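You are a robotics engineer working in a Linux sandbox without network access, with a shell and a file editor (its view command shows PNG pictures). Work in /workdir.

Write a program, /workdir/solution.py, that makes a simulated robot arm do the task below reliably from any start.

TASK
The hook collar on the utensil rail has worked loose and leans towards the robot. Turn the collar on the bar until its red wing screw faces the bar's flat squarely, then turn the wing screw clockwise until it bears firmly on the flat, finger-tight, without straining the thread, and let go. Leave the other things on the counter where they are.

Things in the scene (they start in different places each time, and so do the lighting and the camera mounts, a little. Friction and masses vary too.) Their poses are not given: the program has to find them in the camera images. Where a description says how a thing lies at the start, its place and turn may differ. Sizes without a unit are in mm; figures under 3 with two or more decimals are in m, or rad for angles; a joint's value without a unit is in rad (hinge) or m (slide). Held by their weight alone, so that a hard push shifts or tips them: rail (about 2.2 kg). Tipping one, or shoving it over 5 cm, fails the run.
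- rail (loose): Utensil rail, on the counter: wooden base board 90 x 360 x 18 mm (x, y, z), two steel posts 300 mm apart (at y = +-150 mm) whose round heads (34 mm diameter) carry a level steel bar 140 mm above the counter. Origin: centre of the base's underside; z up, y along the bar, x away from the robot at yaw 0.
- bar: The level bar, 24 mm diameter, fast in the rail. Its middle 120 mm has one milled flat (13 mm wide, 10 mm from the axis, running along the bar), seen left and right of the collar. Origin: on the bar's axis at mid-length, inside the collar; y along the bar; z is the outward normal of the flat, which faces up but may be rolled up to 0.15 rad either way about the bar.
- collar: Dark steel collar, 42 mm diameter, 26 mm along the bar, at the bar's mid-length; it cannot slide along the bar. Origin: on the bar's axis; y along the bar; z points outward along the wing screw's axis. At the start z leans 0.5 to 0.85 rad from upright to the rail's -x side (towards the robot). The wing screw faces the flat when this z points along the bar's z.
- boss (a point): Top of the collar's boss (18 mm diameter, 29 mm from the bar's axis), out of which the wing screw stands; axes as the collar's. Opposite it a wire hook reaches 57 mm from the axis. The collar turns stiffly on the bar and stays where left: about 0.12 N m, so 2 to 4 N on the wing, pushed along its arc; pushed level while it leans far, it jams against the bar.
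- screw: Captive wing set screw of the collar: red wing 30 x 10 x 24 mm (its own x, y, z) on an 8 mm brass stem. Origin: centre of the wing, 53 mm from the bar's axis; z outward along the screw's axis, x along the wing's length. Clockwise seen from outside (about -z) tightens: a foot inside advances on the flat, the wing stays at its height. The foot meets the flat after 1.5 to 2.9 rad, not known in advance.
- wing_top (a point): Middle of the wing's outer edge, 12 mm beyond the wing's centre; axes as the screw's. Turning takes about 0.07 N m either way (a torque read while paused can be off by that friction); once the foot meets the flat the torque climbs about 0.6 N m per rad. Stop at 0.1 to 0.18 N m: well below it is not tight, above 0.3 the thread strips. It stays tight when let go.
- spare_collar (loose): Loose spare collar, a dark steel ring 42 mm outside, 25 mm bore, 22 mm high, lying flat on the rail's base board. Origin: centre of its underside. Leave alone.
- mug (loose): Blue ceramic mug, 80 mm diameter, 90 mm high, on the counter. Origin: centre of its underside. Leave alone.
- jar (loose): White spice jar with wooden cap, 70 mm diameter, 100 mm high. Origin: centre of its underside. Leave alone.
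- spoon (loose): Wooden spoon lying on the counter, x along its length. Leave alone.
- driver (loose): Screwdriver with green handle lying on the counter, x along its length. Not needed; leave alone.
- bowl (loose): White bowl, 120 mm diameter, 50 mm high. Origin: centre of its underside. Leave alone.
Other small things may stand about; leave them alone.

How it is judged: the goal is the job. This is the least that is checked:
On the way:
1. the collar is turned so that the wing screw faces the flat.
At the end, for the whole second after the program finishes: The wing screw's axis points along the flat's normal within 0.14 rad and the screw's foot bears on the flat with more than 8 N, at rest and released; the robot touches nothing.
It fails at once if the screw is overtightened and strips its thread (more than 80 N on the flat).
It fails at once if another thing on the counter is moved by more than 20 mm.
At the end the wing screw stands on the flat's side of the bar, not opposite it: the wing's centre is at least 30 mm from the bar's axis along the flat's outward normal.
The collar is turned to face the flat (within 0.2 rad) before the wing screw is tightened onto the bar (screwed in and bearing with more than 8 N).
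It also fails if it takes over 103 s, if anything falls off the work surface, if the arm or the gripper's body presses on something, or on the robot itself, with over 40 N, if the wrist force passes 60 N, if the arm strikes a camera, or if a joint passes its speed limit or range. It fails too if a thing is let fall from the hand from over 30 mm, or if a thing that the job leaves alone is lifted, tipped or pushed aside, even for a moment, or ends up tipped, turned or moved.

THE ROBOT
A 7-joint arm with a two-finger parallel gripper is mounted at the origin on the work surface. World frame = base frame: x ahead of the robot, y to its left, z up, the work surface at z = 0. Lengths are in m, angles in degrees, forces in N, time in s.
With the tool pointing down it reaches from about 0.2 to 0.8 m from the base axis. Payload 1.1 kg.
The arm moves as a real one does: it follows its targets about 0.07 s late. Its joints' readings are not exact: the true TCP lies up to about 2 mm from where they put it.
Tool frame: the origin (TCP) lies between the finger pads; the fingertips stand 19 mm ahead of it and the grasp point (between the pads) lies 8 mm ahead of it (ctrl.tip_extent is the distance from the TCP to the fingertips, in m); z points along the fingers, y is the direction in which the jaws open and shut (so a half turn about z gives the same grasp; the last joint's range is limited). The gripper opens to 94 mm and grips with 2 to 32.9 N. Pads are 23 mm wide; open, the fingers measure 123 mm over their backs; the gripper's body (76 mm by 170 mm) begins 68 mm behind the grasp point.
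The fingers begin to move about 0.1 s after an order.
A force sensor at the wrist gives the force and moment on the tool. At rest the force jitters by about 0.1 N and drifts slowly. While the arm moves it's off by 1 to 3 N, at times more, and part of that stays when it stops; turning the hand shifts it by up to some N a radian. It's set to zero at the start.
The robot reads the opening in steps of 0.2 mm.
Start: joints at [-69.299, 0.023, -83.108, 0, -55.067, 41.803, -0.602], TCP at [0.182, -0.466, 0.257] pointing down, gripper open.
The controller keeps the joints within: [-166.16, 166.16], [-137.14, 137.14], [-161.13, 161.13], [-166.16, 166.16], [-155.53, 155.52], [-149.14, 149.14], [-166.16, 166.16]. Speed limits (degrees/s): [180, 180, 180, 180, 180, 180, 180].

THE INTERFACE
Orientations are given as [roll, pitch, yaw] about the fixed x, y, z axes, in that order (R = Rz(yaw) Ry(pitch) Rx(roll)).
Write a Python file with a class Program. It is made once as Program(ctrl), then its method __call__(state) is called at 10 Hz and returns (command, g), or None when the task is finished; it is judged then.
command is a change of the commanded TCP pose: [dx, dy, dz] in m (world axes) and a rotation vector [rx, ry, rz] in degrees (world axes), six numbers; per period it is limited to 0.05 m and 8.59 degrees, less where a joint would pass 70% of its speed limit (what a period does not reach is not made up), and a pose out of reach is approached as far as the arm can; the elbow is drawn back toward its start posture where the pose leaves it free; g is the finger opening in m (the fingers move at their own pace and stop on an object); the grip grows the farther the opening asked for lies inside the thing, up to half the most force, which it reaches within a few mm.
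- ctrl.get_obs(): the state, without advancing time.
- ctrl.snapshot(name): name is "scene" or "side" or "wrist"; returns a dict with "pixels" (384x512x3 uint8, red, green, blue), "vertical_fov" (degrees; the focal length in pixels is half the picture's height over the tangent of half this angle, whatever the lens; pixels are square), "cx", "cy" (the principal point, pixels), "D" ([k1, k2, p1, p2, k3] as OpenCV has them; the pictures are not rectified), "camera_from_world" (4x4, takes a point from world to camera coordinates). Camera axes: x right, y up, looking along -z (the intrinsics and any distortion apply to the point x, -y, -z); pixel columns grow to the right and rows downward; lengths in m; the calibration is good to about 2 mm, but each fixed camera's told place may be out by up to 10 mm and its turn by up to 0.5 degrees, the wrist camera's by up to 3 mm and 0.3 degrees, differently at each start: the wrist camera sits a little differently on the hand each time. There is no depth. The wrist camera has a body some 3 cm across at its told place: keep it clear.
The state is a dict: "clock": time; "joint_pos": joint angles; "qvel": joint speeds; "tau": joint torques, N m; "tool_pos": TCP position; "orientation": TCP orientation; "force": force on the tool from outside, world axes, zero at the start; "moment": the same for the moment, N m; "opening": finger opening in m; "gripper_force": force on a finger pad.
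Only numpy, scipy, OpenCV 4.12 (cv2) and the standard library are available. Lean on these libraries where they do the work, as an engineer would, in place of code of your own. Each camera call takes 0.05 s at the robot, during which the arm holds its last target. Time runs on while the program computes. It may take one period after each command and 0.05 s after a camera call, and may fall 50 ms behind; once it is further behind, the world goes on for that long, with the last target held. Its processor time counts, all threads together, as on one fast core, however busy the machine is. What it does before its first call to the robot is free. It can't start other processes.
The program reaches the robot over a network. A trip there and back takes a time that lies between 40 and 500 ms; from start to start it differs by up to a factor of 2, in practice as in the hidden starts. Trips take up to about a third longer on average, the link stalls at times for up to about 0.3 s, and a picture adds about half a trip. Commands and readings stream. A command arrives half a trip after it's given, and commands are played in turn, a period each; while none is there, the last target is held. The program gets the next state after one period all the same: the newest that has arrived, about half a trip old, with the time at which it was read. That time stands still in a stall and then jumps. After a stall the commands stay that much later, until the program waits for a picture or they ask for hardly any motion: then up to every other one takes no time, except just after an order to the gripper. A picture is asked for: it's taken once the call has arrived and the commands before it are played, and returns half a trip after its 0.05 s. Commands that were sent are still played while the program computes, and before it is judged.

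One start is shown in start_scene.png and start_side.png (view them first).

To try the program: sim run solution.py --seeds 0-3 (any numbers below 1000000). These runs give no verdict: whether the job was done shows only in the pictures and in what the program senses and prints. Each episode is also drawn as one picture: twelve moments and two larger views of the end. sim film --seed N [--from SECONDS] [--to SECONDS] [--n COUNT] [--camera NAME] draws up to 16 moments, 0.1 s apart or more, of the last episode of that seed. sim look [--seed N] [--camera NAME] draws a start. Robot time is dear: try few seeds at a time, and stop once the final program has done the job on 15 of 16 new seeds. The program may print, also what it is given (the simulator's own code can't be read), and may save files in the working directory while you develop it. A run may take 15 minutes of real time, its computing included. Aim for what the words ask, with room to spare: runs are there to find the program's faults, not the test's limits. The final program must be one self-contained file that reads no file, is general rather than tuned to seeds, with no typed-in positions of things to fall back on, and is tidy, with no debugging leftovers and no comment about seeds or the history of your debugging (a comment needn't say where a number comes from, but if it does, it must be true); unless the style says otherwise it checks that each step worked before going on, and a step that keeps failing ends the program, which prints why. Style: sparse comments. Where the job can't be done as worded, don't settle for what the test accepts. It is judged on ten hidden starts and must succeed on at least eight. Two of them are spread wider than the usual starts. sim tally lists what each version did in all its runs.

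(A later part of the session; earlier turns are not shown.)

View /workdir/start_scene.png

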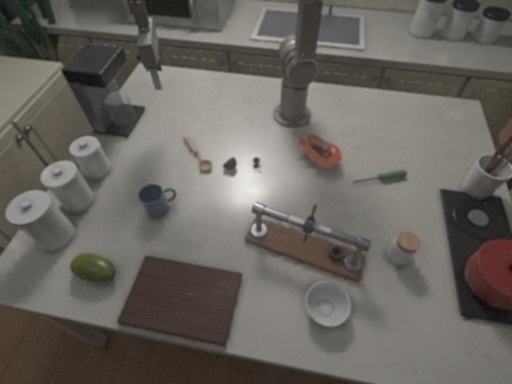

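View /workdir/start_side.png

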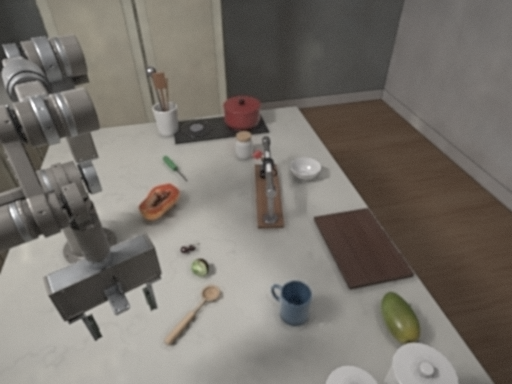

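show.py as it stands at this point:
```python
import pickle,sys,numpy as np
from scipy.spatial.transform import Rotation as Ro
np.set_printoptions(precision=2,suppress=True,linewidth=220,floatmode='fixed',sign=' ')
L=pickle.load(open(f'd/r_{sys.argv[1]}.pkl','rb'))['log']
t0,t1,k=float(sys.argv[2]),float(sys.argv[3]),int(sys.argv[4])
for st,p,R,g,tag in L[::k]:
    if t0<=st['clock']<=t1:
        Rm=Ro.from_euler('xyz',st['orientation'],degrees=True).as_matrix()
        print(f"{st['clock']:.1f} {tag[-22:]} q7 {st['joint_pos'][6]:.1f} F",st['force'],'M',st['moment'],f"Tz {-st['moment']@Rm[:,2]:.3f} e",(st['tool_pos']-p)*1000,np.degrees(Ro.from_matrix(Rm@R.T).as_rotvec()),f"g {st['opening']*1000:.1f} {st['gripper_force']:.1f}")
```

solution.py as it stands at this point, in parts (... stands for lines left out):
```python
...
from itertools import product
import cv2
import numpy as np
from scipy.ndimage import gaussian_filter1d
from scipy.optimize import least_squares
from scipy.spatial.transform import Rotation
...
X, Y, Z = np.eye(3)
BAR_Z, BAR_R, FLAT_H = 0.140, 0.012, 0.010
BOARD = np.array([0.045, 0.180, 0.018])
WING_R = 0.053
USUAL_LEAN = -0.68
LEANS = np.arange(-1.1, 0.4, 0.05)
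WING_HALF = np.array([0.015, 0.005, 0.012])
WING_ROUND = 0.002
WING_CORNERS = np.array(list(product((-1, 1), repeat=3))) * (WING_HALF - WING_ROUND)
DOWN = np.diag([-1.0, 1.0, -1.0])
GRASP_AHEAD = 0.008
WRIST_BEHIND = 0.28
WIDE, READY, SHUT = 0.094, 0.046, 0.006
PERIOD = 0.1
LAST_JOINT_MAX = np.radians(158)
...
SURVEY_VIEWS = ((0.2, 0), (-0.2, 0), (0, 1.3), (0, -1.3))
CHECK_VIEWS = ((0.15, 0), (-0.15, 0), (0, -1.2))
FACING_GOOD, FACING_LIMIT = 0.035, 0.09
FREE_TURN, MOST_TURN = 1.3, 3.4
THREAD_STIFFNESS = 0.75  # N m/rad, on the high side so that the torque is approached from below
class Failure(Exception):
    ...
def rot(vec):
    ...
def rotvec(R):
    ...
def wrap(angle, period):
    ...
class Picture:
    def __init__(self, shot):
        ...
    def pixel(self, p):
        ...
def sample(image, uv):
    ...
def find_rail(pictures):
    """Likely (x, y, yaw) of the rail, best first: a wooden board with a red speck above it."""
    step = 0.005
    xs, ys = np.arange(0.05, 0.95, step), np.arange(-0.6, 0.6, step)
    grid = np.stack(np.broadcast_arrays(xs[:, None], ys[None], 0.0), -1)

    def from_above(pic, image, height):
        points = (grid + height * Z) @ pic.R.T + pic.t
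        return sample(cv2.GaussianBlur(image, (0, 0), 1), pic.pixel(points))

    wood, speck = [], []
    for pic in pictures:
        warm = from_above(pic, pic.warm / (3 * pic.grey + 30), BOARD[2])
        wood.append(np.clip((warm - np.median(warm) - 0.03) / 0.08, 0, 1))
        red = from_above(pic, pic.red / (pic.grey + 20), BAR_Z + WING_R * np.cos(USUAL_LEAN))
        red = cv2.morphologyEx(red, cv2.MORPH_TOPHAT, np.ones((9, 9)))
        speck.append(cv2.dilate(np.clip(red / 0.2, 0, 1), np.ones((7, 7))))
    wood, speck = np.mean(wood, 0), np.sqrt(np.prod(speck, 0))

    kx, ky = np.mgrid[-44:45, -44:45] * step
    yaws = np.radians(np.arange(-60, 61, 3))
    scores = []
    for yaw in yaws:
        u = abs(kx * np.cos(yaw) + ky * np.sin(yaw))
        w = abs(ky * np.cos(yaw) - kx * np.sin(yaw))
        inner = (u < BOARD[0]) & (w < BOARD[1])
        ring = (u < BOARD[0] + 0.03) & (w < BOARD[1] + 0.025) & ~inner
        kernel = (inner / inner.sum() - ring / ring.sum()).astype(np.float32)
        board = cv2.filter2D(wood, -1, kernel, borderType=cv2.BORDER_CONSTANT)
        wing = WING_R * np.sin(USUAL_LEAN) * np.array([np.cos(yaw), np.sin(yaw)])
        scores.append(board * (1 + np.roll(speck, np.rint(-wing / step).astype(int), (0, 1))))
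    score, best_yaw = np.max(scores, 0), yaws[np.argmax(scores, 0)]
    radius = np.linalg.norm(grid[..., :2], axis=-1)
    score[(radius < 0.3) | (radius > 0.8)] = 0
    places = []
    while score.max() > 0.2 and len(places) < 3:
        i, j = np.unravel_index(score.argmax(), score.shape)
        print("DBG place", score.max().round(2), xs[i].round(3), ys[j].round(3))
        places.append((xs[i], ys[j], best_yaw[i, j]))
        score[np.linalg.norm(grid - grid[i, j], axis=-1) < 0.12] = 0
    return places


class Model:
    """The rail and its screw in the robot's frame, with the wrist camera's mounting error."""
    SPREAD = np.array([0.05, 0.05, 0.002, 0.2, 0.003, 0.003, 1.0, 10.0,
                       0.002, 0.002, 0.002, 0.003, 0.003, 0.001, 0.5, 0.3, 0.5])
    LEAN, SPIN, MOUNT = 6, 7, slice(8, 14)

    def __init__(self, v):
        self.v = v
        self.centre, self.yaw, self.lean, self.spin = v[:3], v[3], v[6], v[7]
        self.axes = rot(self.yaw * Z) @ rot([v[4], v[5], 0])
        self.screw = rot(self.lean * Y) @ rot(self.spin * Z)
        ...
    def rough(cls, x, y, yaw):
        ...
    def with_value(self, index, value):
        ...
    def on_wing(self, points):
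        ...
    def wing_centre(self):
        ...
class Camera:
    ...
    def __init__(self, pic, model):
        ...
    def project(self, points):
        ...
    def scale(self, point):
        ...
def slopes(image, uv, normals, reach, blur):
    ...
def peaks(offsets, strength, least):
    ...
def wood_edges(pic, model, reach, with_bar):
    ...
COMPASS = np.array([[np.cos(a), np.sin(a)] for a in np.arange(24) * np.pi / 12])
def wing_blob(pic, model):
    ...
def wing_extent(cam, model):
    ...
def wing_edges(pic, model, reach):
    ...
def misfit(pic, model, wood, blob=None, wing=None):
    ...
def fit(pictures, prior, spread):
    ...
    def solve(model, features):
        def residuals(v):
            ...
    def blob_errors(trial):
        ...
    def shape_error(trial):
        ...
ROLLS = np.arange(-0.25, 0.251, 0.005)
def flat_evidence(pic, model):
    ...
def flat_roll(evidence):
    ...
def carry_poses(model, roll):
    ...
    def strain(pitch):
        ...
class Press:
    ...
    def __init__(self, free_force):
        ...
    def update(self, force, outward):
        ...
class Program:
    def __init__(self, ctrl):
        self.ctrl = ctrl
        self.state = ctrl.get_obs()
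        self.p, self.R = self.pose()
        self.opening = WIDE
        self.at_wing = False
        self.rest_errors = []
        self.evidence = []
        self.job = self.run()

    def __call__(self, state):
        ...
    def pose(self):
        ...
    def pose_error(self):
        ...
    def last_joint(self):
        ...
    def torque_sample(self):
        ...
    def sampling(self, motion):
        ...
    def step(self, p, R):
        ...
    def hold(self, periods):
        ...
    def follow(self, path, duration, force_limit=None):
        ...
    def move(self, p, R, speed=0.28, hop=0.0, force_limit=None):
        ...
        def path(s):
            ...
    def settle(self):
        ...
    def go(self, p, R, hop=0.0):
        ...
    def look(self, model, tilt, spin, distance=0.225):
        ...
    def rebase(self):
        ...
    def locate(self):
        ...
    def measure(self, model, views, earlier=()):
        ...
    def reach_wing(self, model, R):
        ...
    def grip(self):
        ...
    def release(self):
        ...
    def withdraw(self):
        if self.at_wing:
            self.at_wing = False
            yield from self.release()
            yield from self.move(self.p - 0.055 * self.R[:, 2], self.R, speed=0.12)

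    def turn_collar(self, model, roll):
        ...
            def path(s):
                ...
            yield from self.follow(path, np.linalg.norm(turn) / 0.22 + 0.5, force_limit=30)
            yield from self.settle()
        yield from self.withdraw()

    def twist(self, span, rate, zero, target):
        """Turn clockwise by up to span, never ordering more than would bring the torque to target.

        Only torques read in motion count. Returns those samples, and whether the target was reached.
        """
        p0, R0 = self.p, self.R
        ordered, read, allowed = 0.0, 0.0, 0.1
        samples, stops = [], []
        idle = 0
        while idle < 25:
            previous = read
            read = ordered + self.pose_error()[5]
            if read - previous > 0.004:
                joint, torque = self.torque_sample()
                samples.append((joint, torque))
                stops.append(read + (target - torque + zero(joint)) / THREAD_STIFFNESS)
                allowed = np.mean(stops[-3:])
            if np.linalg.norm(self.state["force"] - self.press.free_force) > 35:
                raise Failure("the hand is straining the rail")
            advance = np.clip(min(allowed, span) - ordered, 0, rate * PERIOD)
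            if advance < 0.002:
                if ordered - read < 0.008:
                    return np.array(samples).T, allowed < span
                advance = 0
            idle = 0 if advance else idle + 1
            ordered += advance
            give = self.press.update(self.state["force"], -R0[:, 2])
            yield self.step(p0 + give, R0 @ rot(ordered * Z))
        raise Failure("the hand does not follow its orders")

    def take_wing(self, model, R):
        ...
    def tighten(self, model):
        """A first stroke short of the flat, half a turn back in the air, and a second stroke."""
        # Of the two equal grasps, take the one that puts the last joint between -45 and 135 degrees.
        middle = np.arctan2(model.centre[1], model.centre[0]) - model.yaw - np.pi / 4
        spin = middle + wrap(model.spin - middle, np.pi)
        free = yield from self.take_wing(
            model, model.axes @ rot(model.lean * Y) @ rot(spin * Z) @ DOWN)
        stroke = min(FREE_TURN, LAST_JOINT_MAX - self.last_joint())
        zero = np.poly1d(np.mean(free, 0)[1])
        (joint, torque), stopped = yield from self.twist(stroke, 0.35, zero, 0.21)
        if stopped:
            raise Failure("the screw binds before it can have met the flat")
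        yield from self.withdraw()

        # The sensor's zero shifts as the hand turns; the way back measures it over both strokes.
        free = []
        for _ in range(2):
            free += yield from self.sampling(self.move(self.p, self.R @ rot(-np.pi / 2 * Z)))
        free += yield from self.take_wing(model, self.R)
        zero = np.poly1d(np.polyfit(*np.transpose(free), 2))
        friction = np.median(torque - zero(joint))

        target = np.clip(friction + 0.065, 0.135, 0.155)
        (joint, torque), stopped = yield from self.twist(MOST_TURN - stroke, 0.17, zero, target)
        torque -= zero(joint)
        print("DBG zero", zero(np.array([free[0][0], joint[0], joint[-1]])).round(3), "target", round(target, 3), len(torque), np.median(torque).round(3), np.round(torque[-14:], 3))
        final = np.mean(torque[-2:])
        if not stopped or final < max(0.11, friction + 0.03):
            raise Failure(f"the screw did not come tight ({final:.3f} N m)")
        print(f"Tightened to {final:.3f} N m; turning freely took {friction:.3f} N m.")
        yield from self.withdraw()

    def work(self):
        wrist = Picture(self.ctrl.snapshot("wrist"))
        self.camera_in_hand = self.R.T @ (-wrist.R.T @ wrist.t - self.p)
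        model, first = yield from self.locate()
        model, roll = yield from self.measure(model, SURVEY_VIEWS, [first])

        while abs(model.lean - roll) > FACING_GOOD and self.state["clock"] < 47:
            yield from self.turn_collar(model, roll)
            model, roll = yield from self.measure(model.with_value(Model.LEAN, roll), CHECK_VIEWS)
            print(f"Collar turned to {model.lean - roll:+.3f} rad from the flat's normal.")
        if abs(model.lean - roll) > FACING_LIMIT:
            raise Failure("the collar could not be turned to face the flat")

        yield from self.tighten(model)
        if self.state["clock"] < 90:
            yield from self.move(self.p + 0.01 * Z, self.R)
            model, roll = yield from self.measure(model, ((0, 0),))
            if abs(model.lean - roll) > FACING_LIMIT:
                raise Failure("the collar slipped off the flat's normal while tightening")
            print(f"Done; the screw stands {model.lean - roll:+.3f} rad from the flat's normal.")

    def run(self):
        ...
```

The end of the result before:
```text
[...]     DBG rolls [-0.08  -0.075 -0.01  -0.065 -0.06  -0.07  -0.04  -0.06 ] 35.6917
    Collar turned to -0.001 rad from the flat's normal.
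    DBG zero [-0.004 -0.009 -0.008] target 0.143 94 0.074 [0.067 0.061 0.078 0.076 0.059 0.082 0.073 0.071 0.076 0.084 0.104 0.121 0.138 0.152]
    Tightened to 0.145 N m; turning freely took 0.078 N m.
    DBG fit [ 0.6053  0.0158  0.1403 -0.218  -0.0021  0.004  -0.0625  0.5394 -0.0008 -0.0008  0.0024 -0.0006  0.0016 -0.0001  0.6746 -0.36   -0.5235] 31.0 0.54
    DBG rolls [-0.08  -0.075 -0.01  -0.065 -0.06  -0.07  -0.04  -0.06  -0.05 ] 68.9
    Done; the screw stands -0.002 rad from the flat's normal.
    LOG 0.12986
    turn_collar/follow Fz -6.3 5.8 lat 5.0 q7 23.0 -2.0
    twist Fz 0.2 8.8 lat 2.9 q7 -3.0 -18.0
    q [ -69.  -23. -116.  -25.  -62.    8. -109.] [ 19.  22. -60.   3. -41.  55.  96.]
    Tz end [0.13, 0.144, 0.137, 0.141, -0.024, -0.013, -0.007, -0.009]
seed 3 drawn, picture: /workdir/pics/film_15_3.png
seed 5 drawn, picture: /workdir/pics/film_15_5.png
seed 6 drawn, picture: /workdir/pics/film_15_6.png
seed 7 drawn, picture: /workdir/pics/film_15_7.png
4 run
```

```bash
cd /workdir; python3 show.py 0.10878 49.5 58 2 | cut -c1-170; sim film --seed 6 --from 17 --to 60 --n 12 --camera side
```

```text
49.5 reach_wing/move/follow q7 -73.1 F [-1.32 -0.72  0.80] M [-0.05 -0.05  0.05] Tz 0.044 e [ 2.15 -0.20 15.53] [ 0.02  0.20 -0.01] g 45.9 0.0
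49.7 reach_wing/move/follow q7 -73.1 F [-1.91 -1.30  0.05] M [-0.05 -0.05  0.05] Tz 0.042 e [ 2.19 -0.22 16.75] [ 0.01  0.06 -0.01] g 45.9 0.0
49.9 reach_wing/move/follow q7 -73.1 F [-1.17 -0.18 -0.39] M [-0.05 -0.05  0.05] Tz 0.044 e [ 1.68 -0.20 13.65] [ 0.01  0.02 -0.01] g 45.9 0.0
50.1 reach_wing/move/follow q7 -73.1 F [-1.39 -0.34 -0.04] M [-0.03 -0.05  0.05] Tz 0.049 e [ 0.72 -0.15  6.81] [ 0.01  0.02 -0.01] g 45.9 0.0
50.3 reach_wing/settle/hold q7 -73.1 F [-1.15 -0.50 -0.19] M [-0.05 -0.05  0.05] Tz 0.044 e [-0.11 -0.11  0.93] [ 0.01  0.02 -0.02] g 45.9 0.0
50.5 ten/take_wing/sampling q7 -73.1 F [-0.66 -0.59 -0.20] M [-0.05 -0.07  0.05] Tz 0.039 e [-0.13 -0.11  0.07] [ 0.01 -0.00 -0.02] g 45.9 0.0
50.7 ten/take_wing/sampling q7 -73.1 F [-0.72 -0.59  0.01] M [-0.05 -0.06  0.04] Tz 0.032 e [-0.07 -0.12  0.08] [ 0.01 -0.02 -0.02] g 45.9 0.0
50.9 ten/take_wing/sampling q7 -73.1 F [-0.72 -0.58 -0.16] M [-0.04 -0.07  0.04] Tz 0.033 e [-0.01 -0.11  0.06] [ 0.01 -0.03 -0.02] g 45.9 0.0
51.1 en/take_wing/grip/hold q7 -73.1 F [-0.74 -0.58 -0.17] M [-0.04 -0.06  0.04] Tz 0.037 e [ 0.05 -0.11  0.05] [ 0.00 -0.04 -0.02] g 45.9 0.0
51.3 en/take_wing/grip/hold q7 -73.1 F [-0.67 -0.74 -0.29] M [-0.05 -0.07  0.04] Tz 0.038 e [ 0.08 -0.11  0.03] [ 0.01 -0.05 -0.02] g 45.9 0.0
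51.5 en/take_wing/grip/hold q7 -73.1 F [-0.89 -0.48 -0.17] M [-0.04 -0.07  0.03] Tz 0.026 e [ 0.13 -0.12  0.04] [ 0.00 -0.06 -0.02] g 19.8 0.0
51.7 en/take_wing/grip/hold q7 -73.2 F [-1.26  0.59  0.99] M [ 0.17  0.16  0.03] Tz 0.054 e [ 0.00 -0.08  0.06] [ 0.01 -0.04 -0.00] g 9.9 16.4
51.9 work/tighten/twist q7 -73.2 F [-1.26  0.63  1.23] M [ 0.19  0.11  0.04] Tz 0.065 e [ 0.00 -0.07  0.09] [ 0.14 -0.05  0.96] g 9.9 16.4
52.1 work/tighten/twist q7 -73.1 F [-0.17  0.84  2.13] M [ 0.18 -0.07  0.07] Tz 0.097 e [-0.03 -0.06  0.08] [ 0.40 -0.08  2.81] g 9.9 16.4
52.3 work/tighten/twist q7 -71.1 F [ 0.41  0.42  2.78] M [ 0.18 -0.14  0.08] Tz 0.109 e [-0.04 -0.06  0.06] [ 0.40 -0.08  2.82] g 9.9 16.4
52.5 work/tighten/twist q7 -69.1 F [ 0.86 -0.21  2.71] M [ 0.18 -0.21  0.09] Tz 0.119 e [-0.06 -0.07  0.06] [ 0.39 -0.08  2.77] g 9.9 16.4
52.7 work/tighten/twist q7 -67.2 F [ 0.63  0.76  3.93] M [ 0.20 -0.29  0.08] Tz 0.105 e [-0.11 -0.06  0.05] [ 0.39 -0.07  2.75] g 9.9 16.4
52.9 work/tighten/twist q7 -65.2 F [ 1.02  0.73  3.57] M [ 0.21 -0.36  0.08] Tz 0.114 e [-0.14 -0.04  0.07] [ 0.39 -0.07  2.74] g 9.9 16.4
53.1 work/tighten/twist q7 -63.3 F [ 1.31  0.54  2.63] M [ 0.21 -0.42  0.08] Tz 0.109 e [-0.16 -0.05  0.08] [ 0.40 -0.07  2.82] g 9.9 16.4
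53.3 work/tighten/twist q7 -61.3 F [ 1.47  0.29  0.98] M [ 0.21 -0.53  0.10] Tz 0.132 e [-0.21 -0.05  0.17] [ 0.39 -0.05  2.74] g 9.9 16.4
53.5 work/tighten/twist q7 -59.4 F [ 1.61  1.04  1.16] M [ 0.23 -0.51  0.08] Tz 0.117 e [-0.21 -0.03  0.19] [ 0.40 -0.05  2.82] g 9.9 16.4
53.7 work/tighten/twist q7 -57.5 F [ 1.40  0.49 -0.63] M [ 0.24 -0.61  0.08] Tz 0.116 e [-0.25 -0.03  0.36] [ 0.40 -0.05  2.82] g 9.9 16.4
53.9 work/tighten/twist q7 -55.5 F [ 1.36  0.90 -1.79] M [ 0.22 -0.61  0.08] Tz 0.117 e [-0.24 -0.03  0.46] [ 0.40 -0.05  2.82] g 9.9 16.4
54.1 work/tighten/twist q7 -53.5 F [ 1.47  0.98 -1.33] M [ 0.26 -0.59  0.06] Tz 0.100 e [-0.23 -0.01  0.53] [ 0.39 -0.05  2.74] g 9.9 16.4
54.3 work/tighten/twist q7 -51.6 F [ 1.37  1.29 -1.54] M [ 0.27 -0.58  0.07] Tz 0.115 e [-0.24 -0.04  0.61] [ 0.40 -0.04  2.82] g 9.9 16.4
54.5 work/tighten/twist q7 -49.7 F [ 1.45  1.13 -1.62] M [ 0.26 -0.57  0.08] Tz 0.123 e [-0.22 -0.03  0.71] [ 0.40 -0.05  2.82] g 9.9 16.4
54.7 work/tighten/twist q7 -47.8 F [ 0.24  0.81 -1.12] M [ 0.29 -0.43  0.06] Tz 0.107 e [-0.20 -0.00  0.76] [ 0.41 -0.05  2.82] g 9.9 16.4
54.9 work/tighten/twist q7 -45.8 F [-0.88  1.50 -0.14] M [ 0.31 -0.27  0.08] Tz 0.125 e [-0.22 -0.01  0.77] [ 0.41 -0.05  2.82] g 9.9 16.4
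55.1 work/tighten/twist q7 -43.8 F [-0.56  1.08 -0.71] M [ 0.34 -0.25  0.06] Tz 0.110 e [-0.21 -0.01  0.82] [ 0.40 -0.05  2.74] g 9.9 16.4
55.3 work/tighten/twist q7 -41.9 F [-0.74  1.38  4.34] M [ 0.36 -0.03  0.05] Tz 0.101 e [-0.21 -0.01  0.71] [ 0.41 -0.05  2.82] g 9.9 16.4
55.5 work/tighten/twist q7 -39.9 F [-2.29  1.90  3.97] M [ 0.38  0.19  0.07] Tz 0.118 e [-0.15 -0.01  0.68] [ 0.40 -0.04  2.74] g 9.9 16.4
55.7 work/tighten/twist q7 -37.9 F [-1.79  1.79  5.34] M [ 0.41  0.21  0.05] Tz 0.104 e [-0.16 -0.01  0.66] [ 0.40 -0.03  2.74] g 9.9 16.4
55.9 work/tighten/twist q7 -36.0 F [-2.39  2.03  5.58] M [ 0.43  0.22  0.06] Tz 0.117 e [-0.16  0.00  0.64] [ 0.40 -0.03  2.74] g 9.9 16.4
56.1 work/tighten/twist q7 -34.1 F [-2.50  2.14  5.79] M [ 0.45  0.22  0.07] Tz 0.127 e [-0.16  0.00  0.65] [ 0.35 -0.03  2.42] g 9.9 16.4
56.3 work/tighten/twist q7 -32.7 F [-2.11  1.69  6.45] M [ 0.47  0.24  0.09] Tz 0.150 e [-0.16 -0.01  0.62] [ 0.22 -0.02  1.47] g 9.9 16.4
56.5 work/tighten/twist q7 -31.5 F [-1.99  2.49  6.92] M [ 0.48  0.25  0.09] Tz 0.152 e [-0.15  0.02  0.59] [ 0.13 -0.02  0.79] g 9.9 16.4
56.7 work/tighten/twist q7 -31.0 F [-2.02  2.41  7.07] M [ 0.49  0.26  0.10] Tz 0.161 e [-0.17  0.00  0.56] [ 0.10 -0.01  0.58] g 9.9 16.5
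56.9 /withdraw/release/hold q7 -30.6 F [-2.06  2.39  6.69] M [ 0.49  0.26  0.09] Tz 0.152 e [-0.18  0.01  0.54] [ 0.05 -0.01  0.25] g 9.9 16.5
57.1 /withdraw/release/hold q7 -30.3 F [-1.58 -1.31 -0.57] M [-0.08 -0.02  0.03] Tz 0.020 e [-0.18 -0.15  0.24] [-0.00  0.01 -0.07] g 12.3 0.0
57.3 n/withdraw/move/follow q7 -30.3 F [-1.19 -0.08  0.00] M [-0.02 -0.05  0.04] Tz 0.037 e [-0.39 -0.08 -2.25] [ 0.00  0.06 -0.07] g 42.8 0.0
57.5 n/withdraw/move/follow q7 -30.3 F [-1.11 -0.07 -0.11] M [-0.03 -0.04  0.03] Tz 0.030 e [ -2.06   0.04 -14.50] [ 0.00  0.05 -0.07] g 45.9 0.0
57.7 n/withdraw/move/follow q7 -30.3 F [-1.31 -0.02  0.53] M [-0.01 -0.05  0.04] Tz 0.034 e [ -3.85   0.17 -27.85] [ 0.00  0.04 -0.07] g 45.9 0.0
57.9 n/withdraw/move/follow q7 -30.3 F [-0.91  0.11 -0.38] M [-0.03 -0.03  0.03] Tz 0.028 e [ -3.68   0.19 -27.49] [-0.00 -0.03 -0.07] g 45.9 0.0
picture: /workdir/pics/part_0_6.png
```

View /workdir/pics/part_0_6.png

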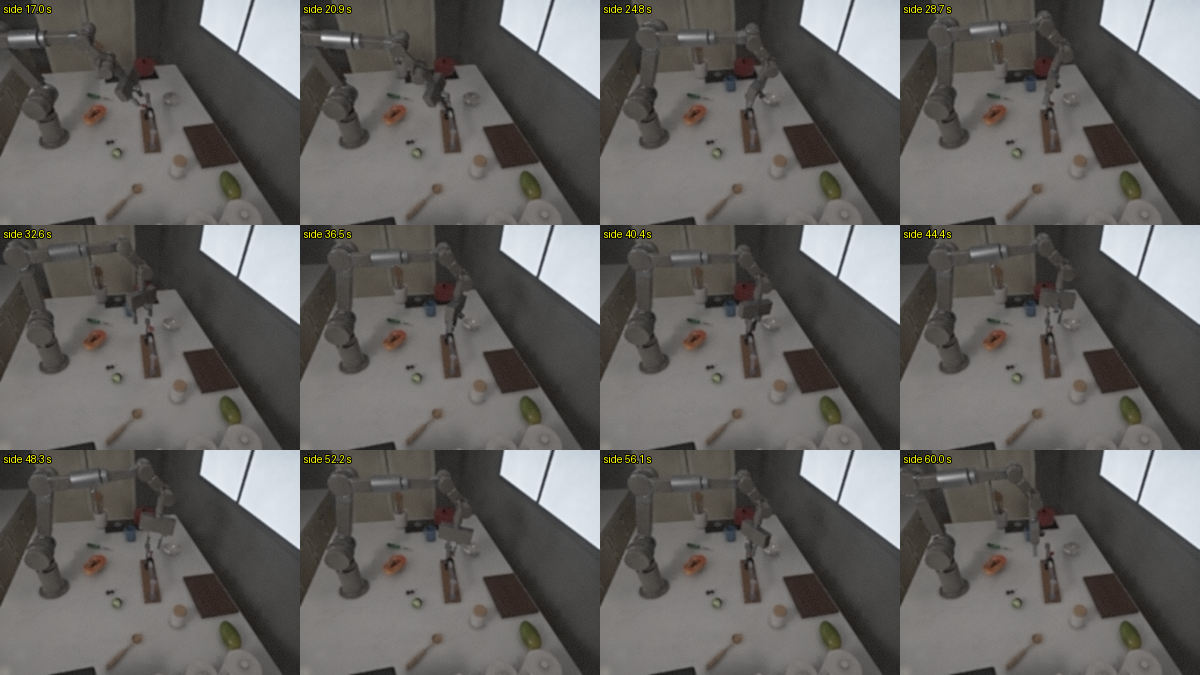

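```bash
cd /workdir; python3 - <<'E'
s=open('solution.py').read()
def rep(a,b):
    global s
    assert a in s,a
    s=s.replace(a,b)
def between(a,b,new):
    global s
    i=s.index(a);j=s.index(b,i);s=s[:i]+new+s[j:]
s=''.join(l for l in s.splitlines(True) if 'DBG' not in l)
rep('''        Only torques read in motion count. Returns those samples, and whether the target was reached.
''','''        zero gives the sensor's offset at a joint angle, target the aim given the torques so far.
        Only torques read in motion count. Returns those samples and whether the aim was reached.
''')
rep("samples, stops = [], []","samples, torques, stops = [], [], []")
rep("                stops.append(read + (target - torque + zero(joint)) / THREAD_STIFFNESS)\n",
"""                torques.append(torque - zero(joint))
                stops.append(read + (target(torques) - torques[-1]) / THREAD_STIFFNESS)
""")
rep("self.twist(stroke, 0.35, zero, 0.21)","self.twist(stroke, 0.35, zero, lambda _: 0.21)")
between("        friction = np.median(torque - zero(joint))","        if not stopped or","""        first_stroke = torque - zero(joint)

        def friction(torques):
            return np.median(np.r_[first_stroke, torques][-45:-10])

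        def target(torques):
            return np.clip(friction(torques) + 0.072, 0.135, 0.16)

        (joint, torque), stopped = yield from self.twist(MOST_TURN - stroke, 0.17, zero, target)
        torque -= zero(joint)
        final, running = np.mean(torque[-2:]), friction(torque)
""")
rep("max(0.11, friction + 0.03)","max(0.11, running + 0.04)")
rep("took {friction:.3f}","took {running:.3f}")
rep("""SURVEY_VIEWS, [first])

""","""SURVEY_VIEWS, [first])
        start = model

""")
rep("""            print(f"Done; the screw stands {model.lean - roll:+.3f} rad from the flat's normal.")
""","""            shift = 1000 * np.linalg.norm((model.centre - start.centre)[:2])
            print(f"Done; the screw stands {model.lean - roll:+.3f} rad from the flat's normal. "
                  f"The rail moved {shift:.1f} mm and {model.yaw - start.yaw:+.3f} rad.")
""")
rep("""        self.at_wing = False
        self.rest_errors""","""        self.at_wing = False
        self.camera_in_hand = None
        self.press = None
        self.rest_errors""")
rep('''    """The rail and its screw in the robot's frame, with the wrist camera's mounting error."""
''','''    """The rail and its screw in the robot's frame, with the wrist camera's mounting error.

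    v: bar centre (3), yaw, tilt (2), lean, spin, camera shift (3) and turn (3), edge biases (3).
    """
''')
open('solution.py','w').write(s)
E
cat solution.py; awk 'length>104' solution.py; sim run solution.py --seeds 100-103
```

```text
"""Turn the rail's collar until its wing screw faces the bar's flat, then tighten the screw."""
from itertools import product

import cv2
import numpy as np
from scipy.ndimage import gaussian_filter1d
from scipy.optimize import least_squares
from scipy.spatial.transform import Rotation

cv2.setNumThreads(1)
X, Y, Z = np.eye(3)

BAR_Z, BAR_R, FLAT_H = 0.140, 0.012, 0.010
BOARD = np.array([0.045, 0.180, 0.018])
WING_R = 0.053
USUAL_LEAN = -0.68
LEANS = np.arange(-1.1, 0.4, 0.05)
WING_HALF = np.array([0.015, 0.005, 0.012])
WING_ROUND = 0.002
WING_CORNERS = np.array(list(product((-1, 1), repeat=3))) * (WING_HALF - WING_ROUND)

DOWN = np.diag([-1.0, 1.0, -1.0])
GRASP_AHEAD = 0.008
WRIST_BEHIND = 0.28
WIDE, READY, SHUT = 0.094, 0.046, 0.006
PERIOD = 0.1
LAST_JOINT_MAX = np.radians(158)

# Wrist views as (tilt about the bar, turn of the hand about its own axis).
SURVEY_VIEWS = ((0.2, 0), (-0.2, 0), (0, 1.3), (0, -1.3))
CHECK_VIEWS = ((0.15, 0), (-0.15, 0), (0, -1.2))

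FACING_GOOD, FACING_LIMIT = 0.035, 0.09
FREE_TURN, MOST_TURN = 1.3, 3.4
THREAD_STIFFNESS = 0.75  # N m/rad, on the high side so that the torque is approached from below


class Failure(Exception):
    pass


def rot(vec):
    return cv2.Rodrigues(np.array(vec, float))[0]


def rotvec(R):
    return Rotation.from_matrix(R).as_rotvec()


def wrap(angle, period):
    return (angle + period / 2) % period - period / 2


# ---------------------------------------------------------------- vision

class Picture:
    def __init__(self, shot):
        r, g, b = shot["pixels"].astype(np.float32).transpose(2, 0, 1)
        self.grey = 0.3 * r + 0.59 * g + 0.11 * b
        self.warm = r - b
        self.red = r - 2 * g + b
        self.f = r.shape[0] / 2 / np.tan(np.radians(shot["vertical_fov"]) / 2)
        self.c = np.array([shot["cx"], shot["cy"]])
        self.k1, self.k2 = shot["D"][:2]
        pose = np.diag([1.0, -1.0, -1.0, 1.0]) @ shot["camera_from_world"]
        self.R, self.t = pose[:3, :3], pose[:3, 3]

    def pixel(self, p):
        xy = p[..., :2] / p[..., 2:]
        r2 = (xy ** 2).sum(-1, keepdims=True)
        return xy * (1 + r2 * (self.k1 + self.k2 * r2)) * self.f + self.c


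def sample(image, uv):
    return cv2.remap(image, uv.astype(np.float32), None, cv2.INTER_LINEAR)


def find_rail(pictures):
    """Likely (x, y, yaw) of the rail, best first: a wooden board with a red speck above it."""
    step = 0.005
    xs, ys = np.arange(0.05, 0.95, step), np.arange(-0.6, 0.6, step)
    grid = np.stack(np.broadcast_arrays(xs[:, None], ys[None], 0.0), -1)

    def from_above(pic, image, height):
        points = (grid + height * Z) @ pic.R.T + pic.t
        return sample(cv2.GaussianBlur(image, (0, 0), 1), pic.pixel(points))

    wood, speck = [], []
    for pic in pictures:
        warm = from_above(pic, pic.warm / (3 * pic.grey + 30), BOARD[2])
        wood.append(np.clip((warm - np.median(warm) - 0.03) / 0.08, 0, 1))
        red = from_above(pic, pic.red / (pic.grey + 20), BAR_Z + WING_R * np.cos(USUAL_LEAN))
        red = cv2.morphologyEx(red, cv2.MORPH_TOPHAT, np.ones((9, 9)))
        speck.append(cv2.dilate(np.clip(red / 0.2, 0, 1), np.ones((7, 7))))
    wood, speck = np.mean(wood, 0), np.sqrt(np.prod(speck, 0))

    kx, ky = np.mgrid[-44:45, -44:45] * step
    yaws = np.radians(np.arange(-60, 61, 3))
    scores = []
    for yaw in yaws:
        u = abs(kx * np.cos(yaw) + ky * np.sin(yaw))
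        w = abs(ky * np.cos(yaw) - kx * np.sin(yaw))
        inner = (u < BOARD[0]) & (w < BOARD[1])
        ring = (u < BOARD[0] + 0.03) & (w < BOARD[1] + 0.025) & ~inner
        kernel = (inner / inner.sum() - ring / ring.sum()).astype(np.float32)
        board = cv2.filter2D(wood, -1, kernel, borderType=cv2.BORDER_CONSTANT)
        wing = WING_R * np.sin(USUAL_LEAN) * np.array([np.cos(yaw), np.sin(yaw)])
        scores.append(board * (1 + np.roll(speck, np.rint(-wing / step).astype(int), (0, 1))))
    score, best_yaw = np.max(scores, 0), yaws[np.argmax(scores, 0)]
    radius = np.linalg.norm(grid[..., :2], axis=-1)
    score[(radius < 0.3) | (radius > 0.8)] = 0
    places = []
    while score.max() > 0.2 and len(places) < 3:
        i, j = np.unravel_index(score.argmax(), score.shape)
        places.append((xs[i], ys[j], best_yaw[i, j]))
        score[np.linalg.norm(grid - grid[i, j], axis=-1) < 0.12] = 0
    return places


class Model:
    """The rail and its screw in the robot's frame, with the wrist camera's mounting error.

    v: bar centre (3), yaw, tilt (2), lean, spin, camera shift (3) and turn (3), edge biases (3).
    """
    SPREAD = np.array([0.05, 0.05, 0.002, 0.2, 0.003, 0.003, 1.0, 10.0,
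                       0.002, 0.002, 0.002, 0.003, 0.003, 0.001, 0.5, 0.3, 0.5])
    LEAN, SPIN, MOUNT = 6, 7, slice(8, 14)

    def __init__(self, v):
        self.v = v
        self.centre, self.yaw, self.lean, self.spin = v[:3], v[3], v[6], v[7]
        self.axes = rot(self.yaw * Z) @ rot([v[4], v[5], 0])
        self.screw = rot(self.lean * Y) @ rot(self.spin * Z)
        self.mount_shift, self.mount_turn = v[8:11], rot(v[11:14])
        self.wing_bias, self.bar_bias, self.board_bias = v[14:]

    @classmethod
    def rough(cls, x, y, yaw):
        return cls(np.r_[x, y, BAR_Z, yaw, 0, 0, USUAL_LEAN, np.zeros(10)])

    def with_value(self, index, value):
        v = self.v.copy()
        v[index] = value
        return Model(v)

    def on_wing(self, points):
        return (points + WING_R * Z) @ self.screw.T

    @property
    def wing_centre(self):
        return self.centre + self.axes @ self.screw @ Z * WING_R


class Camera:
    """A wrist picture as seen from the model's rail frame."""

    def __init__(self, pic, model):
        self.pic = pic
        self.R = model.mount_turn @ pic.R @ model.axes
        self.t = model.mount_turn @ (pic.R @ model.centre + pic.t) + model.mount_shift
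        self.eye = -self.R.T @ self.t

    def project(self, points):
        return self.pic.pixel(points @ self.R.T + self.t)

    def scale(self, point):
        return self.pic.f / (self.R[2] @ point + self.t[2])


def slopes(image, uv, normals, reach, blur):
    """Gradient of the image across short edge pieces: offsets, slopes, and which are in view."""
    fine, pad = 8, 2
    offsets = np.arange(-(reach + pad) * fine, (reach + pad) * fine + 1) / fine
    along = normals[:, ::-1] * [1, -1]
    grid = (uv[:, None, None] + normals[:, None, None] * offsets[:, None, None]
            + along[:, None, None] * np.arange(-3, 4)[:, None])
    profile = sample(image, grid.reshape(len(uv), -1, 2)).reshape(grid.shape[:3]).mean(2)
    slope = fine * gaussian_filter1d(profile, blur * fine, axis=1, order=1)
    seen = ((grid > 0) & (grid < np.array(image.shape[::-1]) - 1)).all((1, 2, 3))
    keep = slice(pad * fine, -pad * fine)
    return offsets[keep], slope[:, keep], seen


def peaks(offsets, strength, least):
    i = strength.argmax(1)
    return offsets[i], (strength.max(1) > least) & (i > 0) & (i < len(offsets) - 1)


def wood_edges(pic, model, reach, with_bar):
    """Where the wood ends in the picture: at the board's rim and at the bar's outline."""
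    cam = Camera(pic, model)
    rows = []
    for s in (-1, 1):
        zx, zy = np.where(s * cam.eye[:2] < BOARD[:2], BOARD[2], 0) - BAR_Z
        rows += [([s * BOARD[0], y, zx], Y, s * X, False) for y in np.linspace(-0.16, 0.16, 11)]
        rows += [([x, s * BOARD[1], zy], X, s * Y, False) for x in (-0.036, -0.028, 0.028, 0.036)]
        if with_bar:
            graze = np.arccos(BAR_R / np.hypot(cam.eye[0], cam.eye[2]))
            n = rot((np.arctan2(cam.eye[0], cam.eye[2]) + s * graze) * Y) @ Z
            rows += [(BAR_R * n + side * y * Y, Y, -n, True)
                     for side in (-1, 1) for y in np.linspace(0.02, 0.1, 9)]
    points, along, outward, is_bar = map(np.array, zip(*rows))
    uv = cam.project(points)
    normals = (cam.project(points + 1e-3 * along) - uv)[:, ::-1] * [1, -1]
    sign = np.sign(((cam.project(points + 1e-3 * outward) - uv) * normals).sum(1))
    normals *= (sign / np.linalg.norm(normals, axis=1))[:, None]
    offsets, slope, seen = slopes(pic.warm, uv, normals, reach, 1.0)
    shift, ok = peaks(offsets, -slope, 3.5)
    ok &= seen
    return points[ok], normals[ok], ((uv * normals).sum(1) + shift)[ok], is_bar[ok]


COMPASS = np.array([[np.cos(a), np.sin(a)] for a in np.arange(24) * np.pi / 12])


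def wing_blob(pic, model):
    """Extent, along each compass direction, of the red blob that lies on the wing's arc."""
    arc = Camera(pic, model).project(WING_R * np.c_[np.sin(LEANS), 0 * LEANS, np.cos(LEANS)])
    red, grey = (cv2.GaussianBlur(a, (0, 0), 0.8) for a in (pic.red, pic.grey))
    count, labels, stats, centres = cv2.connectedComponentsWithStats(
        (red > 0.35 * grey + 12).astype(np.uint8))
    distance = np.linalg.norm(centres[:, None] - arc, axis=2).min(1)
    near = [i for i in range(1, count) if stats[i, cv2.CC_STAT_AREA] > 120 and distance[i] < 25]
    if not near:
        return None
    core = labels == min(near, key=lambda i: distance[i])
    _, grown = cv2.connectedComponents((red > 0.45 * np.median(red[core])).astype(np.uint8))
    pixels = np.argwhere(grown == np.bincount(grown[core]).argmax())[:, ::-1]
    return (pixels @ COMPASS.T).max(0) + 1.5


def wing_extent(cam, model):
    corners = model.on_wing(WING_CORNERS)
    return (cam.project(corners) @ COMPASS.T).max(0) + WING_ROUND * cam.scale(corners.mean(0))


def wing_edges(pic, model, reach):
    """The wing's outline, on the sharper brightness edges close to where the model puts it."""
    cam = Camera(pic, model)
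    corners = cam.project(model.on_wing(WING_CORNERS))
    hull = cv2.convexHull(corners.astype(np.float32), returnPoints=False)[:, 0]
    points, normals = [], []
    for a, b in zip(hull, np.roll(hull, 1)):
        edge = corners[b] - corners[a]
        length = np.linalg.norm(edge)
        n = edge[::-1] * [1, -1] / length
        pieces = int(length / 6)
        for k in range(pieces):
            points.append(WING_CORNERS[a] + (k + 0.5) / pieces * (WING_CORNERS[b] - WING_CORNERS[a]))
            normals.append(n * np.sign(n @ (corners[a] - corners.mean(0))))
    points, normals = np.array(points), np.array(normals)
    uv = cam.project(model.on_wing(points))
    rim = uv + normals * (WING_ROUND * cam.scale(model.on_wing(np.zeros(3))) + model.wing_bias)
    offsets, grey, seen = slopes(pic.grey, rim, normals, reach, 0.5)
    red = slopes(pic.red, rim, normals, reach, 0.5)[1]
    shift, ok = peaks(offsets, abs(grey) - 1.5 * red, 6)
    ok &= seen
    return points[ok], normals[ok], ((uv * normals).sum(1) + shift + model.wing_bias)[ok]


def misfit(pic, model, wood, blob=None, wing=None):
    cam = Camera(pic, model)
    points, normals, found, is_bar = wood
    error = (cam.project(points) * normals).sum(1) - found
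    parts = [np.where(is_bar, 2 * (error + model.bar_bias), 0.7 * (error + model.board_bias))]
    if blob is not None:
        parts.append(wing_extent(cam, model) - blob)
    if wing is not None:
        points, normals, found = wing
        error = (cam.project(model.on_wing(points)) * normals).sum(1) - found
        parts.append(2 * (error + model.wing_bias))
    return np.concatenate(parts)


def fit(pictures, prior, spread):
    """Fit the model to wrist pictures, coarse to fine. Returns None if it does not match them."""
    def solve(model, features):
        def residuals(v):
            trial = Model(v)
            errors = np.concatenate([misfit(p, trial, *f) for p, f in zip(pictures, features)])
            return np.r_[(v - prior.v) / spread, errors * np.sqrt(2 / (1 + np.hypot(1, errors)))]
        result = least_squares(residuals, model.v, x_scale=np.minimum(spread, 0.1),
                               max_nfev=12, ftol=1e-3)
        return Model(result.x)

    model = prior
    for reach in (28, 16):
        model = solve(model, [(wood_edges(pictures[0], model, reach, False),)])
    blobs = [wing_blob(p, model) for p in pictures]
    if any(b is None for b in blobs):
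        return None

    def blob_errors(trial):
        return np.array([wing_extent(Camera(p, trial), trial) - b for p, b in zip(pictures, blobs)])

    def shape_error(trial):
        errors = blob_errors(trial)
        return np.var(errors + np.roll(errors, len(COMPASS) // 2, axis=1), axis=1).sum()

    model = min((model.with_value(Model.LEAN, a) for a in LEANS),
                key=lambda trial: np.square(blob_errors(trial)).sum())
    model = min((model.with_value(Model.SPIN, a) for a in np.radians(np.arange(-90, 90, 10))),
                key=shape_error)
    for reach, with_bar in ((8, False), (5, True)):
        model = solve(model, [(wood_edges(p, model, reach, with_bar), b)
                              for p, b in zip(pictures, blobs)])
    for reach in (3, 2):
        features = [(wood_edges(p, model, 3, True), None, wing_edges(p, model, reach))
                    for p in pictures]
        model = solve(model, features)
    bar_points = np.mean([f[0][3].sum() for f in features])
    blob_error = np.median(abs(blob_errors(model)))
    return model if bar_points >= 6 and blob_error < 2.5 else None


ROLLS = np.arange(-0.25, 0.251, 0.005)


def flat_evidence(pic, model):
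    """For each roll: how evenly shaded the flat would be, and how uneven the bar just beside it."""
    cam = Camera(pic, model)
    across = np.arange(-0.012, 0.012, 0.0002)
    along = np.r_[-np.linspace(0.02, 0.055, 36), np.linspace(0.02, 0.055, 36)]
    strip = sample(pic.grey, cam.project(across[:, None] * X + along[:, None, None] * Y + FLAT_H * Z))
    strip = strip.reshape(4, -1, len(across)).mean(1)
    uneven = np.log(0.25 + abs(np.gradient(strip, axis=1))).mean(0)
    u = np.arange(-0.0065, 0.0066, 0.0002)
    x = np.outer(np.cos(ROLLS), u) + FLAT_H * np.sin(ROLLS)[:, None]
    z = FLAT_H * np.cos(ROLLS)[:, None] - np.outer(np.sin(ROLLS), u)
    ex, _, ez = cam.eye
    level = np.interp(ex + (x - ex) * (FLAT_H - ez) / (z - ez), across, uneven)
    on_flat, rim = abs(u) < 0.0054, abs(u) > 0.0034
    return (level[:, ~on_flat].mean(1) - level[:, on_flat & rim].mean(1)
            - 0.5 * level[:, on_flat].mean(1))


def flat_roll(evidence):
    return ROLLS[gaussian_filter1d(np.mean(evidence, 0), 3, mode="nearest").argmax()]


# ---------------------------------------------------------------- robot

def carry_poses(model, roll):
    """Hand pose on the wing, and the turn about the bar that brings the screw to the flat.

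    The hand is pitched within the wing's plane so that the arm is neither folded nor stretched.
    """
    wing = model.axes @ rot(model.lean * Y) @ rot(wrap(model.spin, np.pi) * Z)
    turn = (roll - model.lean) * model.axes[:, 1]

    def strain(pitch):
        wrist = model.wing_centre - model.centre + WRIST_BEHIND * wing @ rot(pitch * Y) @ Z
        reach = [np.linalg.norm((model.centre + w)[:2]) for w in (wrist, rot(turn) @ wrist)]
        return max(abs(r - 0.52) for r in reach) + 0.1 * abs(pitch)
< truncated lines 355-360 >
...he rail, which then spins with it."""

    def __init__(self, free_force):
        self.free_force = free_force
        self.error = 0.0
        self.depth = 0.0

    def update(self, force, outward):
        push = (force - self.free_force) @ outward
        self.error += 0.6 * (np.clip(push, 2.5, 5.5) - push - self.error)
        self.depth = np.clip(self.depth + 1e-4 * self.error * PERIOD, -0.003, 0.003)
        return -(self.depth + 5e-5 * self.error) * outward


class Program:
    def __init__(self, ctrl):
        self.ctrl = ctrl
        self.state = ctrl.get_obs()
        self.p, self.R = self.pose()
        self.opening = WIDE
        self.at_wing = False
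        self.camera_in_hand = None
        self.press = None
        self.rest_errors = []
        self.evidence = []
        self.job = self.run()

    def __call__(self, state):
        self.state = state
        return next(self.job, None)

    def pose(self):
        R = Rotation.from_euler("xyz", self.state["orientation"], degrees=True).as_matrix()
        return np.array(self.state["tool_pos"]), R

    def pose_error(self):
        p, R = self.pose()
        return np.r_[p - self.p, rotvec(self.R.T @ R)]

    def last_joint(self):
        return np.radians(self.state["joint_pos"][6])

    def torque_sample(self):
        return self.last_joint(), -np.dot(self.state["moment"], self.pose()[1][:, 2])

    def sampling(self, motion):
        samples = []
        for command in motion:
            yield command
            samples.append(self.torque_sample())
        return samples

    def step(self, p, R):
        command = np.r_[p - self.p, np.degrees(rotvec(R @ self.R.T))]
        self.p, self.R = p, R
        return command, self.opening

    def hold(self, periods):
        for _ in range(periods):
            yield self.step(self.p, self.R)

    def follow(self, path, duration, force_limit=None):
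        force = np.array(self.state["force"])
        n = 3 + int(1.5 * duration / PERIOD)
        for s in np.arange(1, n + 1) / n:
            yield self.step(*path(s * s * (3 - 2 * s)))
            if force_limit and np.linalg.norm(self.state["force"] - force) > force_limit:
                return False
        return True

    def move(self, p, R, speed=0.28, hop=0.0, force_limit=None):
        p0, R0 = self.p, self.R
        turn = rotvec(R @ R0.T)
        duration = max((np.linalg.norm(p - p0) + 2 * hop) / speed, np.linalg.norm(turn) / 1.2)

        def path(s):
            return p0 + s * (p - p0) + hop * np.sin(np.pi * s) * Z, rot(s * turn) @ R0

        return (yield from self.follow(path, duration, force_limit))

    def settle(self):
        """Wait for the arm to come to rest; False if it is not where it was sent."""
        yield from self.hold(3)
        for _ in range(15):
            error = abs(self.pose_error())
            there = max(error[:3]) < 0.003 and max(error[3:]) < 0.015
            if there and max(abs(self.state["qvel"])) < 0.6:
                break
            yield from self.hold(1)
        return there

    def go(self, p, R, hop=0.0):
        if abs(self.last_joint() + rotvec(self.R.T @ R)[2]) > np.pi:
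            yield from self.move(self.p, self.R @ rot(-np.sign(self.last_joint()) * Z))
        for _ in range(2):
            yield from self.move(p, R, hop=hop)
            if (yield from self.settle()):
                return
            self.p, self.R = self.pose()
        raise Failure("the arm cannot reach a pose it needs")

    def look(self, model, tilt, spin, distance=0.225):
        frame = model.axes @ rot(tilt * Y)
        R = frame @ rot(spin * Z) @ DOWN
        eye = model.centre + frame @ Z * distance
        self.opening = WIDE
        yield from self.go(eye + R @ (0.015 * X - self.camera_in_hand), R)
        picture = Picture(self.ctrl.snapshot("wrist"))
        yield from self.hold(1)
        self.rest_errors.append(self.pose_error())
        return picture

    def rebase(self):
        """The commanded pose is never told: infer it from where the arm has been coming to rest."""
        error = np.median(self.rest_errors, 0)
        self.p, self.R = self.p + error[:3], self.R @ rot(error[3:])
        self.rest_errors = [e - error for e in self.rest_errors]

    def locate(self):
        places = find_rail([Picture(self.ctrl.snapshot(name)) for name in ("scene", "side")])
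        yield from self.move(self.p + 0.04 * Z, self.R)
        for place, tilt in product(places, (0, 0.12)):
            first = yield from self.look(Model.rough(*place), tilt, 0, 0.27)
            model = fit([first], Model.rough(*place), Model.SPREAD)
            if model is not None:
                return model, first
        raise Failure("the rail and its wing screw were not found")

    def measure(self, model, views, earlier=()):
        """Refit the model from new wrist views; the first survey also calibrates the camera."""
        spread = Model.SPREAD.copy()
        prior = model
        if self.evidence:
            spread[Model.MOUNT] *= 0.2
        else:
            prior = Model.rough(*model.centre[:2], model.yaw)
        for distance in (0.225, 0.25):
            pictures = list(earlier)
            for tilt, spin in views:
                pictures.append((yield from self.look(model, tilt, spin, distance)))
            fitted = fit(pictures, prior, spread)
            if fitted is not None:
                self.evidence += [flat_evidence(p, fitted) for p in pictures]
                self.rebase()
                return fitted, flat_roll(self.evidence)
        raise Failure("the wrist pictures do not match the rail")

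    def reach_wing(self, model, R):
        p = model.wing_centre - GRASP_AHEAD * R[:, 2]
        self.opening = READY
        yield from self.go(p - 0.055 * R[:, 2], R, hop=0.02)
        self.at_wing = True
        clear = yield from self.move(p, R, speed=0.08, force_limit=10)
        return clear and (yield from self.settle())

    def grip(self):
        thickness = 2 * WING_HALF[1]
        self.press = Press(np.array(self.state["force"]))
        self.opening = thickness + 0.004
        yield from self.hold(3)
        self.opening = SHUT
        held = 0
        for _ in range(25):
            yield from self.hold(1)
            on_wing = abs(self.state["opening"] - thickness) < 0.002 and self.state["gripper_force"] > 5
            held = held + 1 if on_wing else 0
            if held == 3:
                return True
        return False

    def release(self):
        self.opening = READY
        for _ in range(25):
            yield from self.hold(1)
            if self.state["opening"] > READY - 0.004:
                return
        raise Failure("the gripper does not open")

    def withdraw(self):
        if self.at_wing:
            self.at_wing = False
            yield from self.release()
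            yield from self.move(self.p - 0.055 * self.R[:, 2], self.R, speed=0.12)

    def turn_collar(self, model, roll):
        R, turn = carry_poses(model, roll)
        if (yield from self.reach_wing(model, R)) and (yield from self.grip()):
            arm = self.p - model.centre
            outward = model.axes @ model.screw @ Z

            def path(s):
                Q = rot(s * turn)
                give = self.press.update(self.state["force"], Q @ outward)
                return model.centre + Q @ arm + give, Q @ R

            yield from self.follow(path, np.linalg.norm(turn) / 0.22 + 0.5, force_limit=30)
            yield from self.settle()
        yield from self.withdraw()

    def twist(self, span, rate, zero, target):
        """Turn clockwise by up to span, never ordering more than would bring the torque to target.

        zero gives the sensor's offset at a joint angle, target the aim given the torques so far.
        Only torques read in motion count. Returns those samples and whether the aim was reached.
        """
        p0, R0 = self.p, self.R
        ordered, read, allowed = 0.0, 0.0, 0.1
        samples, torques, stops = [], [], []
        idle = 0
        while idle < 25:
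            previous = read
            read = ordered + self.pose_error()[5]
            if read - previous > 0.004:
                joint, torque = self.torque_sample()
                samples.append((joint, torque))
                torques.append(torque - zero(joint))
                stops.append(read + (target(torques) - torques[-1]) / THREAD_STIFFNESS)
                allowed = np.mean(stops[-3:])
            if np.linalg.norm(self.state["force"] - self.press.free_force) > 35:
                raise Failure("the hand is straining the rail")
            advance = np.clip(min(allowed, span) - ordered, 0, rate * PERIOD)
            if advance < 0.002:
                if ordered - read < 0.008:
                    return np.array(samples).T, allowed < span
                advance = 0
            idle = 0 if advance else idle + 1
            ordered += advance
            give = self.press.update(self.state["force"], -R0[:, 2])
            yield self.step(p0 + give, R0 @ rot(ordered * Z))
        raise Failure("the hand does not follow its orders")

    def take_wing(self, model, R):
        """Grip the wing along its axis; returns torque samples taken just before closing."""
        for _ in range(2):
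            if (yield from self.reach_wing(model, R)):
                samples = yield from self.sampling(self.hold(6))
                if (yield from self.grip()):
                    return samples
            yield from self.withdraw()
        raise Failure("the wing could not be gripped")

    def tighten(self, model):
        """A first stroke short of the flat, half a turn back in the air, and a second stroke."""
        # Of the two equal grasps, take the one that puts the last joint between -45 and 135 degrees.
        middle = np.arctan2(model.centre[1], model.centre[0]) - model.yaw - np.pi / 4
        spin = middle + wrap(model.spin - middle, np.pi)
        free = yield from self.take_wing(
            model, model.axes @ rot(model.lean * Y) @ rot(spin * Z) @ DOWN)
        stroke = min(FREE_TURN, LAST_JOINT_MAX - self.last_joint())
        zero = np.poly1d(np.mean(free, 0)[1])
        (joint, torque), stopped = yield from self.twist(stroke, 0.35, zero, lambda _: 0.21)
        if stopped:
            raise Failure("the screw binds before it can have met the flat")
        yield from self.withdraw()

        # The sensor's zero shifts as the hand turns; the way back measures it over both strokes.
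        free = []
        for _ in range(2):
            free += yield from self.sampling(self.move(self.p, self.R @ rot(-np.pi / 2 * Z)))
        free += yield from self.take_wing(model, self.R)
        zero = np.poly1d(np.polyfit(*np.transpose(free), 2))
        first_stroke = torque - zero(joint)

        def friction(torques):
            return np.median(np.r_[first_stroke, torques][-45:-10])

        def target(torques):
            return np.clip(friction(torques) + 0.072, 0.135, 0.16)

        (joint, torque), stopped = yield from self.twist(MOST_TURN - stroke, 0.17, zero, target)
        torque -= zero(joint)
        final, running = np.mean(torque[-2:]), friction(torque)
        if not stopped or final < max(0.11, running + 0.04):
            raise Failure(f"the screw did not come tight ({final:.3f} N m)")
        print(f"Tightened to {final:.3f} N m; turning freely took {running:.3f} N m.")
        yield from self.withdraw()

    def work(self):
        wrist = Picture(self.ctrl.snapshot("wrist"))
        self.camera_in_hand = self.R.T @ (-wrist.R.T @ wrist.t - self.p)
        model, first = yield from self.locate()
        model, roll = yield from self.measure(model, SURVEY_VIEWS, [first])
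        start = model

        while abs(model.lean - roll) > FACING_GOOD and self.state["clock"] < 47:
            yield from self.turn_collar(model, roll)
            model, roll = yield from self.measure(model.with_value(Model.LEAN, roll), CHECK_VIEWS)
            print(f"Collar turned to {model.lean - roll:+.3f} rad from the flat's normal.")
        if abs(model.lean - roll) > FACING_LIMIT:
            raise Failure("the collar could not be turned to face the flat")

        yield from self.tighten(model)
        if self.state["clock"] < 90:
            yield from self.move(self.p + 0.01 * Z, self.R)
            model, roll = yield from self.measure(model, ((0, 0),))
            if abs(model.lean - roll) > FACING_LIMIT:
                raise Failure("the collar slipped off the flat's normal while tightening")
            shift = 1000 * np.linalg.norm((model.centre - start.centre)[:2])
            print(f"Done; the screw stands {model.lean - roll:+.3f} rad from the flat's normal. "
                  f"The rail moved {shift:.1f} mm and {model.yaw - start.yaw:+.3f} rad.")

    def run(self):
        try:
            yield from self.work()
        except Failure as reason:
            print(f"Giving up: {reason}.")
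            try:
                yield from self.withdraw()
            except Failure as reason:
                print(f"Staying put: {reason}.")
        yield from self.hold(3)
seed 100: ran (62.69 s, 0.12 s of it while the program computed)
  peaks (forces smoothed over 0.04 s; joint_speed as a share of its limit): {'wrist_N': 9.7, 'joint_speed': 0.39}
  printed:
    Collar turned to -0.002 rad from the flat's normal.
    Tightened to 0.155 N m; turning freely took 0.075 N m.
    Done; the screw stands +0.006 rad from the flat's normal. The rail moved 0.1 mm and +0.001 rad.
seed 101: ran (62.08 s, 0.14 s of it while the program computed)
  peaks (forces smoothed over 0.04 s; joint_speed as a share of its limit): {'wrist_N': 10.29, 'joint_speed': 0.53}
  printed:
    Collar turned to -0.005 rad from the flat's normal.
    Tightened to 0.135 N m; turning freely took 0.072 N m.
    Done; the screw stands -0.009 rad from the flat's normal. The rail moved 1.7 mm and -0.001 rad.
seed 102: ran (58.89 s, 0.22 s of it while the program computed)
  peaks (forces smoothed over 0.04 s; joint_speed as a share of its limit): {'wrist_N': 15.83, 'joint_speed': 0.52}
  printed:
    Collar turned to -0.007 rad from the flat's normal.
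    Tightened to 0.143 N m; turning freely took 0.076 N m.
    Done; the screw stands -0.006 rad from the flat's normal. The rail moved 0.4 mm and +0.000 rad.
seed 103: ran (63.39 s, 0.23 s of it while the program computed)
  peaks (forces smoothed over 0.04 s; joint_speed as a share of its limit): {'wrist_N': 12.29, 'joint_speed': 0.42}
  printed:
    Collar turned to -0.020 rad from the flat's normal.
    Tightened to 0.145 N m; turning freely took 0.077 N m.
    Done; the screw stands -0.022 rad from the flat's normal. The rail moved 1.0 mm and -0.000 rad.
seed 100 drawn, picture: /workdir/pics/film_19_100.png
seed 101 drawn, picture: /workdir/pics/film_19_101.png
seed 102 drawn, picture: /workdir/pics/film_19_102.png
seed 103 drawn, picture: /workdir/pics/film_19_103.png
4 run
```

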